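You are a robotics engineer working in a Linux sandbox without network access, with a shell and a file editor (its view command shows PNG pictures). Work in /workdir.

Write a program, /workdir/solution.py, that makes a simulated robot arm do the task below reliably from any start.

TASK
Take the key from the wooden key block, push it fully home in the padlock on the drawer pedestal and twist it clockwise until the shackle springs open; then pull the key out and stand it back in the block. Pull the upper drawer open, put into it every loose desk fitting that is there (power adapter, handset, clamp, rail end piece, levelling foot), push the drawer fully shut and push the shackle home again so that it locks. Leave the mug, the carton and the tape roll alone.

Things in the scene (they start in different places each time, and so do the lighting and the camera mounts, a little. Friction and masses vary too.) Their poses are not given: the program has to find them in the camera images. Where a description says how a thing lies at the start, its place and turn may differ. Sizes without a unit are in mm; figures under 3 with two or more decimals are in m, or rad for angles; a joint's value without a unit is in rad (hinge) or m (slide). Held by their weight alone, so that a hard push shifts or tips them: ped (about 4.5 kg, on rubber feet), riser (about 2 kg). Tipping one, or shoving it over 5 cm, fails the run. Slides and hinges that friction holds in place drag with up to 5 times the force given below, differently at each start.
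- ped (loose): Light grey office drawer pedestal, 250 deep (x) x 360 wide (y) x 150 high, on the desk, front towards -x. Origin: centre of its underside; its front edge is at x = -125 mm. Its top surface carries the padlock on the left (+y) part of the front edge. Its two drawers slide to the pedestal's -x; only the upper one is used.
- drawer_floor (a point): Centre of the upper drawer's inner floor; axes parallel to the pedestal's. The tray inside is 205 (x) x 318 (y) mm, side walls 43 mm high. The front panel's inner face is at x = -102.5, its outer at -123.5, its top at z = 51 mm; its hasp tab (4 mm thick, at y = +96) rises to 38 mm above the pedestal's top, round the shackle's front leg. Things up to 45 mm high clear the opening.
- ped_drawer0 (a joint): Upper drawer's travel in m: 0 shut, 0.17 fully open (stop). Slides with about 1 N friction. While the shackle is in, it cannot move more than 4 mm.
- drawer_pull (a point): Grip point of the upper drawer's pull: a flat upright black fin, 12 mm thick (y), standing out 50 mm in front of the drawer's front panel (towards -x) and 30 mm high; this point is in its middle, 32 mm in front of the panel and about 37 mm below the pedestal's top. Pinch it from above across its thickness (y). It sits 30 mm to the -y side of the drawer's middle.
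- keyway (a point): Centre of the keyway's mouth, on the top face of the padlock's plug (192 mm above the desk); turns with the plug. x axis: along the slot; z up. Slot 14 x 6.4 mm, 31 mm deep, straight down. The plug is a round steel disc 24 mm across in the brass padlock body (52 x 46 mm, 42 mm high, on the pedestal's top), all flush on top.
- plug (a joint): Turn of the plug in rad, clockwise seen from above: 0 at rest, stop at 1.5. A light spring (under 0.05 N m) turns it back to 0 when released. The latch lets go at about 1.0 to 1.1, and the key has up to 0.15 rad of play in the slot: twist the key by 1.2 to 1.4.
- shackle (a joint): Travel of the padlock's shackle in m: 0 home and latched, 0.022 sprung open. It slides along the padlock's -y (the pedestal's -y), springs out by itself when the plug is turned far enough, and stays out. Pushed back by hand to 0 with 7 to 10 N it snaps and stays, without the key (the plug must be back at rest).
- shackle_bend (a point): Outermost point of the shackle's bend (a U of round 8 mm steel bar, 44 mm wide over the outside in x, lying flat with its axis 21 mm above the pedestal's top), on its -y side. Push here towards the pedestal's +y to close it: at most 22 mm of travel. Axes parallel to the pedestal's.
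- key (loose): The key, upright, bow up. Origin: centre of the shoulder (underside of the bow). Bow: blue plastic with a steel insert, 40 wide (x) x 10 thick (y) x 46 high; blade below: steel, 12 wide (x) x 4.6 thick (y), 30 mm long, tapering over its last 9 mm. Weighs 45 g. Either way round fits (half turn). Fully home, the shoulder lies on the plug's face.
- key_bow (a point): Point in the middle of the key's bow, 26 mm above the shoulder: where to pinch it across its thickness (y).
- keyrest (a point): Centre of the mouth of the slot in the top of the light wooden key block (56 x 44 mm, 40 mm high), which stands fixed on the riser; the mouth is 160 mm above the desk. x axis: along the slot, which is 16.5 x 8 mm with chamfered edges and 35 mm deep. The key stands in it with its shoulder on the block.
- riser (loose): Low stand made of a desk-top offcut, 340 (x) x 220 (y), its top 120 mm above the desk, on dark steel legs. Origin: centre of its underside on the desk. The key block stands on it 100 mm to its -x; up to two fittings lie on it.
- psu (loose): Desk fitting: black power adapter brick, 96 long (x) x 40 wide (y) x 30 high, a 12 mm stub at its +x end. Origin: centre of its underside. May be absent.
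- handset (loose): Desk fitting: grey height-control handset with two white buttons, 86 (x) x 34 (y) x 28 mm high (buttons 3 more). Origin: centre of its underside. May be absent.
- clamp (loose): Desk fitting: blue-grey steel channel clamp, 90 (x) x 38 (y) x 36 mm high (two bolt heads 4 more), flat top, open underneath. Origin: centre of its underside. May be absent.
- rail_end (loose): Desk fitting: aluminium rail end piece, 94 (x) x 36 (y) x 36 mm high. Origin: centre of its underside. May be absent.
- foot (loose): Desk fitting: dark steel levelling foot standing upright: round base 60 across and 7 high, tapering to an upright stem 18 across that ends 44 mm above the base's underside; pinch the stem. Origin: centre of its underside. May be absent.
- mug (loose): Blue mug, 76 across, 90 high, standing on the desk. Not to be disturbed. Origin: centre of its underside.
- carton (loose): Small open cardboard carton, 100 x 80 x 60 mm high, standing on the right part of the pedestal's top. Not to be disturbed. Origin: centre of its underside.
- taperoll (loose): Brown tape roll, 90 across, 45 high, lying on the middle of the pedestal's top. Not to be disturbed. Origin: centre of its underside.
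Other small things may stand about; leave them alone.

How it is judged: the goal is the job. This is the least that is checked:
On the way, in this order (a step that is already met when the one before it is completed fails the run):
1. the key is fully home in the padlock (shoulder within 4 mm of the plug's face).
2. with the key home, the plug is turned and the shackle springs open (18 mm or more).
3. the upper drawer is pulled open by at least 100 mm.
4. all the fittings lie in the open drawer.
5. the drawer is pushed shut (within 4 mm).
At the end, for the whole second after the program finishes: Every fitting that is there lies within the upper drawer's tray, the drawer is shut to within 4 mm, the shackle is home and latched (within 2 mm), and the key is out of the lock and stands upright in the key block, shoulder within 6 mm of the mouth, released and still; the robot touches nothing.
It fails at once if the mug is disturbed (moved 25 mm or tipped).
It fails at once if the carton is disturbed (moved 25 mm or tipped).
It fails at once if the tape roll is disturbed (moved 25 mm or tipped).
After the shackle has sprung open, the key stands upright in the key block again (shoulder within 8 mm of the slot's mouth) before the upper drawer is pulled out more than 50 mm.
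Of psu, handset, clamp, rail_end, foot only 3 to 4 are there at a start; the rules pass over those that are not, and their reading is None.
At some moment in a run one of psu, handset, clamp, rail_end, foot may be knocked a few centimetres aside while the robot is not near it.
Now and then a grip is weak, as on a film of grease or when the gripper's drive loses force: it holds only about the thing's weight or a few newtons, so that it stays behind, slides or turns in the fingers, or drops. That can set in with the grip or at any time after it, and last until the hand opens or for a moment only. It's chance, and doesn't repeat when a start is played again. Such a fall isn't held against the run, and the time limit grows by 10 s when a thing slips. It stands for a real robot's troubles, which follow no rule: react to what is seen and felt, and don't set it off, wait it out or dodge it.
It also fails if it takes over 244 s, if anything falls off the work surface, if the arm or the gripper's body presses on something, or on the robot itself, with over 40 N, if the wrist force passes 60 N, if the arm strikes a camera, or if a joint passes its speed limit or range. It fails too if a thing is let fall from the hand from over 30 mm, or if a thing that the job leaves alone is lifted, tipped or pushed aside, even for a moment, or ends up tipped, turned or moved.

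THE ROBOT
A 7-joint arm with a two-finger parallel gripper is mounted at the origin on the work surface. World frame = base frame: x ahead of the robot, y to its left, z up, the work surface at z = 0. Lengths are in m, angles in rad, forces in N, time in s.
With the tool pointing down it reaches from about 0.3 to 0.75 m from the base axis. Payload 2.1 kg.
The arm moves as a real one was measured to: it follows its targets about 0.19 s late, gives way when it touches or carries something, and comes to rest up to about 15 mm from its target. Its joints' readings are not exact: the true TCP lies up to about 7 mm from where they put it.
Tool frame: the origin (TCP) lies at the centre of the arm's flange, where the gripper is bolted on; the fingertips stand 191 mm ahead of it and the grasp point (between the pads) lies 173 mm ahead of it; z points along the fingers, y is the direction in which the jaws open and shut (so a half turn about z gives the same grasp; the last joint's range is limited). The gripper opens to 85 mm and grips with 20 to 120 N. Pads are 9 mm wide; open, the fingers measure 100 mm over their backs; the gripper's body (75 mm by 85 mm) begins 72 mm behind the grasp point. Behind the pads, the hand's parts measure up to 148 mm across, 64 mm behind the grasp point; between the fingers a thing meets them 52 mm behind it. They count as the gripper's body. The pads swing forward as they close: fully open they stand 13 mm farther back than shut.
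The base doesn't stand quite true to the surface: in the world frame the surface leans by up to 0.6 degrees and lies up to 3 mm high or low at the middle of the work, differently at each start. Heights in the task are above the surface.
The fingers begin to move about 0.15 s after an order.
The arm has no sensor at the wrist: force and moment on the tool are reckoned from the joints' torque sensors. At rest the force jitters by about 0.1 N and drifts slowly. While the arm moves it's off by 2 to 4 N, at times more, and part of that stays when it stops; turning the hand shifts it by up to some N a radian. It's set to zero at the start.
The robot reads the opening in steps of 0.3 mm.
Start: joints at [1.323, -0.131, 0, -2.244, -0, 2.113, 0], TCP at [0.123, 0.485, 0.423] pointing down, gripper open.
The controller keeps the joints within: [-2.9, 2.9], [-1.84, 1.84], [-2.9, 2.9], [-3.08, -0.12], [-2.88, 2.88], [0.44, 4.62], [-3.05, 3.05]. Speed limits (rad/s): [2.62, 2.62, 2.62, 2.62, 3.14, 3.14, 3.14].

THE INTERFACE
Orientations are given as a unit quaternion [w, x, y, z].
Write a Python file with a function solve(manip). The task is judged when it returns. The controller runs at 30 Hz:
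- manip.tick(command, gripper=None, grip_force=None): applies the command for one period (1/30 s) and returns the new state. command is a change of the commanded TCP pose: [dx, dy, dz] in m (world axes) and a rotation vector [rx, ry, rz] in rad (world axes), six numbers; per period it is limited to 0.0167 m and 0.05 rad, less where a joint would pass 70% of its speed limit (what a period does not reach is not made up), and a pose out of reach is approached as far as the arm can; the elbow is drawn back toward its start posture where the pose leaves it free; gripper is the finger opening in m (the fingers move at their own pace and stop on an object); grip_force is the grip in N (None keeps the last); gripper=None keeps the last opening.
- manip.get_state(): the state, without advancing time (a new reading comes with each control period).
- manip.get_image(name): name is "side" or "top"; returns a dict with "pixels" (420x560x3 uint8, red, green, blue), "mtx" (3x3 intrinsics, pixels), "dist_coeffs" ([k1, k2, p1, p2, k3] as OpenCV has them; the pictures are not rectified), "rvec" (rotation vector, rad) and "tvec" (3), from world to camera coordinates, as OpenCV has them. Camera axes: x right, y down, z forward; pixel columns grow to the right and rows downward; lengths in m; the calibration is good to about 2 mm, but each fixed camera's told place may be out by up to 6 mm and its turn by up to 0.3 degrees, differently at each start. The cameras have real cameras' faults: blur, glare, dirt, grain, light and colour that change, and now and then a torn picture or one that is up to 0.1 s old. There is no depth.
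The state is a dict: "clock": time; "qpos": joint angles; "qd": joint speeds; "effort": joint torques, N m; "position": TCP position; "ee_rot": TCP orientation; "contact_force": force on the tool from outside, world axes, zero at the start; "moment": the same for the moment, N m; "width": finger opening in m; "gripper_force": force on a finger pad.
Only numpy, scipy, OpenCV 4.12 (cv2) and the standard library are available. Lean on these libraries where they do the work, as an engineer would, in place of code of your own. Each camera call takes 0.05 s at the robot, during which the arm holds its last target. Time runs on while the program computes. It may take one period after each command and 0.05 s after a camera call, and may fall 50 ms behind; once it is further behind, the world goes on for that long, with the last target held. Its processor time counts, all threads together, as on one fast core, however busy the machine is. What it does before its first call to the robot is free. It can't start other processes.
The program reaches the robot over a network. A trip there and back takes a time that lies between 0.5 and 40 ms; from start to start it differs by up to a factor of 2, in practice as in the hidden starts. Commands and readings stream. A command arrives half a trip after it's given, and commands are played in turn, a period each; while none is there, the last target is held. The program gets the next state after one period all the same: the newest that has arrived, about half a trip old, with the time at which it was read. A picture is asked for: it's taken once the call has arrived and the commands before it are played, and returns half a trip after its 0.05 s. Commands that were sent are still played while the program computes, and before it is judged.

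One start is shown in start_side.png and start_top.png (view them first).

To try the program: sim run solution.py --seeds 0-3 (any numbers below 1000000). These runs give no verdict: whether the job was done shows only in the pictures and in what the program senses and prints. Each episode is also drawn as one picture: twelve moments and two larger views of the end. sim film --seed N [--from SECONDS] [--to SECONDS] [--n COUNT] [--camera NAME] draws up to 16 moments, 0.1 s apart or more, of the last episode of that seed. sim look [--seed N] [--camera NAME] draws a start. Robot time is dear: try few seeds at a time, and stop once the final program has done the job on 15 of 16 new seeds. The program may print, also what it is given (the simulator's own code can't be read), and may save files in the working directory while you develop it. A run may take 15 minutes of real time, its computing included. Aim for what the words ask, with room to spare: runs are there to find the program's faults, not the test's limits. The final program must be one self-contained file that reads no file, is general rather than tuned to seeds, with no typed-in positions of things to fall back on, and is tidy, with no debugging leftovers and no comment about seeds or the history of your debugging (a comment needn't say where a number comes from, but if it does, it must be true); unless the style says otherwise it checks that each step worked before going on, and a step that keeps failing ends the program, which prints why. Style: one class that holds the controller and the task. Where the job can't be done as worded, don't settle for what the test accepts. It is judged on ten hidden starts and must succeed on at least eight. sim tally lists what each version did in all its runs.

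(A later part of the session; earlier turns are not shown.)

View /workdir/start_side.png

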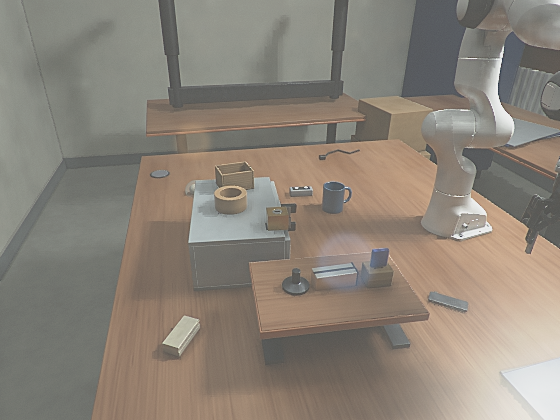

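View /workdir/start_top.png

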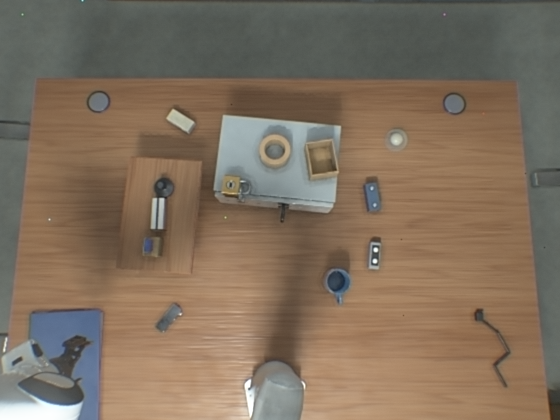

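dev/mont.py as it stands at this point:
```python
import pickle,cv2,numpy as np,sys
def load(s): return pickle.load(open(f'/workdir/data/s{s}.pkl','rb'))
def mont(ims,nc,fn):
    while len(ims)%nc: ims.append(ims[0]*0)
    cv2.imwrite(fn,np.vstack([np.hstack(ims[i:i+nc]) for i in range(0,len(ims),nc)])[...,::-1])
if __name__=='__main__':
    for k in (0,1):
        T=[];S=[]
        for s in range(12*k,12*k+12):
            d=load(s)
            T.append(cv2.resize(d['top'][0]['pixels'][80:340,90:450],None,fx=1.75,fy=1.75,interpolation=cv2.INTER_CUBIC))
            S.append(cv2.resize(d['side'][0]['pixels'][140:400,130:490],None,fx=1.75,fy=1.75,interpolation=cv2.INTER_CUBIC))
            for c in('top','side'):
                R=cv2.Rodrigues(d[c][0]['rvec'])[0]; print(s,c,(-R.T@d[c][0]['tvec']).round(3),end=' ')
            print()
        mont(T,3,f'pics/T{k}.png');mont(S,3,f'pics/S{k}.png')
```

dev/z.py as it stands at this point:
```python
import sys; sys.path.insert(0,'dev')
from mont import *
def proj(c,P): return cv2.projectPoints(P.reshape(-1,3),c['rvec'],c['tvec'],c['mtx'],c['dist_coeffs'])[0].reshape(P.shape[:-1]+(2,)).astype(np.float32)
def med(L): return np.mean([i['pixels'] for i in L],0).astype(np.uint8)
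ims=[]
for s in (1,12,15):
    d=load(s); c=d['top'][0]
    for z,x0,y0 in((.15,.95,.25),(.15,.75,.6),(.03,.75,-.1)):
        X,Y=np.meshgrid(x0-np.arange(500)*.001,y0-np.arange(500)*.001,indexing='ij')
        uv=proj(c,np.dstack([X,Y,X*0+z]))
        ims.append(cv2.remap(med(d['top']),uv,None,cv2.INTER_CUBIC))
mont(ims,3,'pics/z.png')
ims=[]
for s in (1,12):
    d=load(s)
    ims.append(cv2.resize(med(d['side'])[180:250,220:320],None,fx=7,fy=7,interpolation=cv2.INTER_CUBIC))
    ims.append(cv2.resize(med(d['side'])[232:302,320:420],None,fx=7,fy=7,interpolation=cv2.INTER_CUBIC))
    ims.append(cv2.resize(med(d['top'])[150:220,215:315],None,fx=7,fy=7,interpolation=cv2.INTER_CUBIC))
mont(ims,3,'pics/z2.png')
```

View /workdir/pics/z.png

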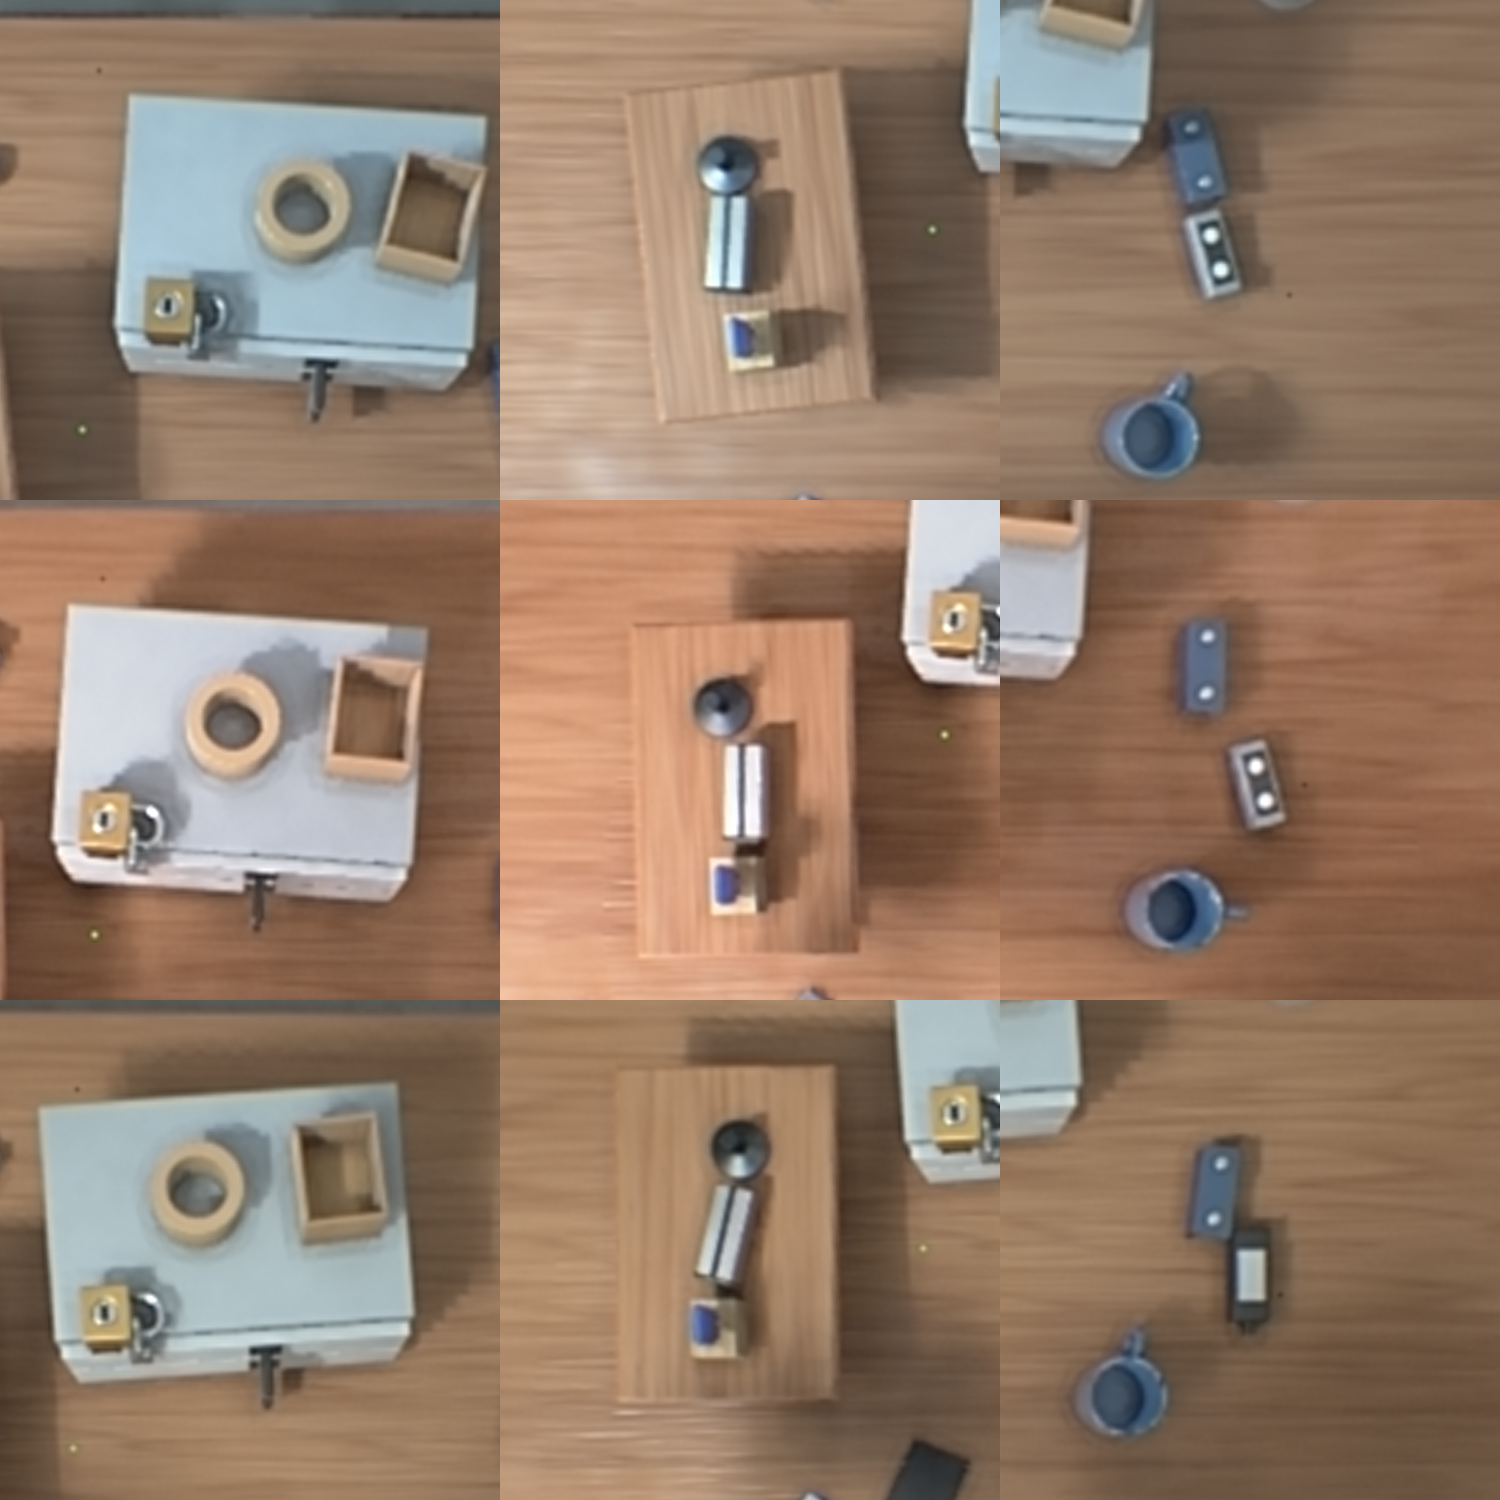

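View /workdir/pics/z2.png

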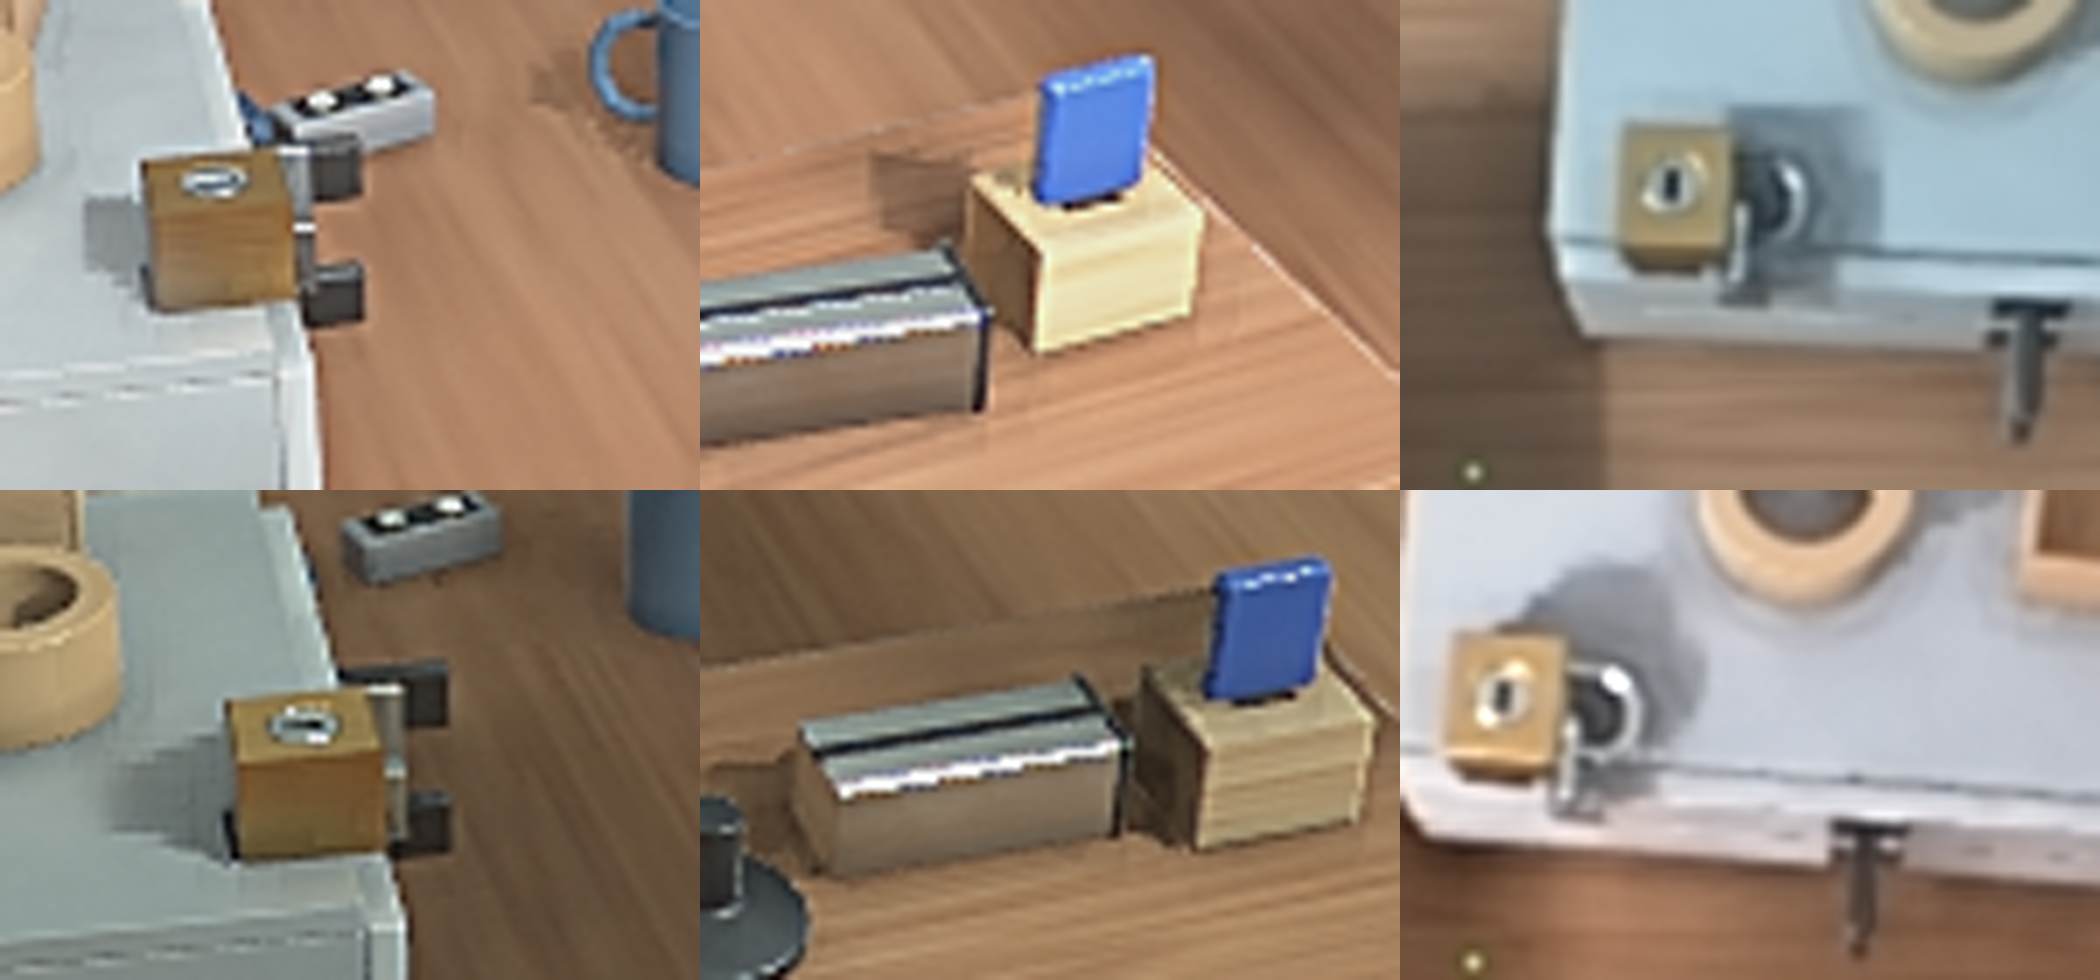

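```bash
cd /workdir; cat > dev/dyn.py <<'E'
import numpy as np, pickle
from scipy.spatial.transform import Rotation as Ro
def solve(m):
    s=m.get_state(); cp=s['position'].copy(); cr=Ro.from_quat(s['ee_rot'],scalar_first=True)
    L=[];I=[]
    def go(p,r,T,g=None,lin=False):
        nonlocal cp,cr,s
        p0=cp.copy(); r0=cr; rv=(r*r0.inv()).as_rotvec(); n=int(T*30)
        for i in range(1,n+1):
            u=i/n; 
            if not lin:u=u**3*(10-15*u+6*u*u)
            q=p0+u*(np.array(p)-p0); rr=Ro.from_rotvec(rv*u)*r0
            s=m.tick(np.r_[q-cp,(rr*cr.inv()).as_rotvec()],g); cp=q;cr=rr
            L.append(np.r_[s['clock'],cp,s['position'],(Ro.from_quat(s['ee_rot'],scalar_first=True)*cr.inv()).as_rotvec(),s['contact_force'],s['moment'],s['width'],s['gripper_force'],s['qpos']])
    D=Ro.from_euler('x',np.pi)
    def snap(): I.append((s,m.get_image('side'),m.get_image('top')))
    P=np.array([.42,.35,.44])
    go(P,D,2.5);go(P,D,1);snap()
    go(P,D,1.5,0.);snap()
    P=np.array([.62,.09,.42])
    go(P,D,2);go(P,D,1);snap()
    for a in range(3):
        e=np.eye(3)[a]*.03
        go(P+e,D,2,lin=True);go(P+e,D,.7);go(P,D,2,lin=True);go(P,D,.7)
    P=np.array([.70,.10,.42]);go(P,D,1)
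    P[2]=.36;go(P,D,1);P[2]=.325;go(P,D,2.5,lin=True);go(P,D,.7);snap();P[2]=.37;go(P,D,2,lin=True)
    pickle.dump((np.array(L),I),open('data/dyn.pkl','wb'))
E
sim run dev/dyn.py --seeds 1
cat > dev/plot.py <<'E'
import cv2,numpy as np
def plot(t,rows,fn,W=1700,H=240):
    out=[]
    for name,Y in rows:
        Y=np.asarray(Y).reshape(len(t),-1); im=np.full((H,W,3),255,np.uint8); lo,hi=Y.min(),Y.max()+1e-9
        fy=lambda y:(H-12-(y-lo)/(hi-lo)*(H-24)); fx=lambda x:60+(x-t[0])/(t[-1]-t[0])*(W-70)
        def ticks(a,b,n):
            st=10**np.floor(np.log10((b-a)/n)); st*=[k for k in(1,2,5,10) if (b-a)/(st*k)<=n][0]
            return np.arange(np.ceil(a/st)*st,b,st)
        for y in ticks(lo,hi,8):
            cv2.line(im,(60,int(fy(y))),(W,int(fy(y))),(220,)*3);cv2.putText(im,f'{y:.4g}' if abs(y)>1e-9 else '0',(2,int(fy(y))+4),0,.42,(0,0,0))
        for x in ticks(t[0],t[-1],30):
            cv2.line(im,(int(fx(x)),0),(int(fx(x)),H),(220,)*3);cv2.putText(im,f'{x:.4g}',(int(fx(x)),H-2),0,.4,(0,0,0))
        for k in range(Y.shape[1]):
            cv2.polylines(im,[np.c_[fx(t),fy(Y[:,k])].astype(np.int32)],False,[(0,0,220),(0,160,0),(220,0,0),(0,0,0),(200,0,200),(0,180,200),(200,180,0)][k],1,cv2.LINE_AA)
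        cv2.putText(im,name,(70,14),0,.5,(0,0,0)); out.append(im)
    cv2.imwrite(fn,np.vstack(out))
E
cat > dev/a.py <<'E'
from plot import *; from mont import *
L,I=pickle.load(open('data/dyn.pkl','rb'))
plot(L[:,0],[('cmd',L[:,1:4]),('err mm',np.clip((L[:,4:7]-L[:,1:4])*1e3,-20,20)),('rot deg',np.clip(np.degrees(L[:,7:10]),-4,4)),('F',L[:,10:13]),('M',L[:,13:16]),('w',L[:,16]*1e3)],'pics/p.png')
print(L[-1,18:]); print([i[0]['width'] for i in I])
mont([cv2.resize(i[1]['pixels'][100:300,200:450],None,fx=3,fy=3,interpolation=cv2.INTER_CUBIC) for i in I]+[cv2.resize(I[k][2]['pixels'][100:300,70:320],None,fx=3,fy=3,interpolation=cv2.INTER_CUBIC) for k in(1,2)],2,'pics/z.png')
E
python3 dev/a.py
```

View /workdir/pics/p.png

View /workdir/pics/z.png

```text
seed 1: ran (33.26 s)
  peaks (forces smoothed over 0.04 s; joint_speed as a share of its limit): {'wrist_N': 11.36, 'joint_speed': 0.26}
seed 1 drawn, picture: /workdir/pics/film_25_1.png
1 run
[ 0.15013176  0.56357243 -0.00922245 -1.45129808  0.01457994  2.03022619
  0.15113319]
[0.08534599999999999, 0.0, 0.0, -0.0]
```

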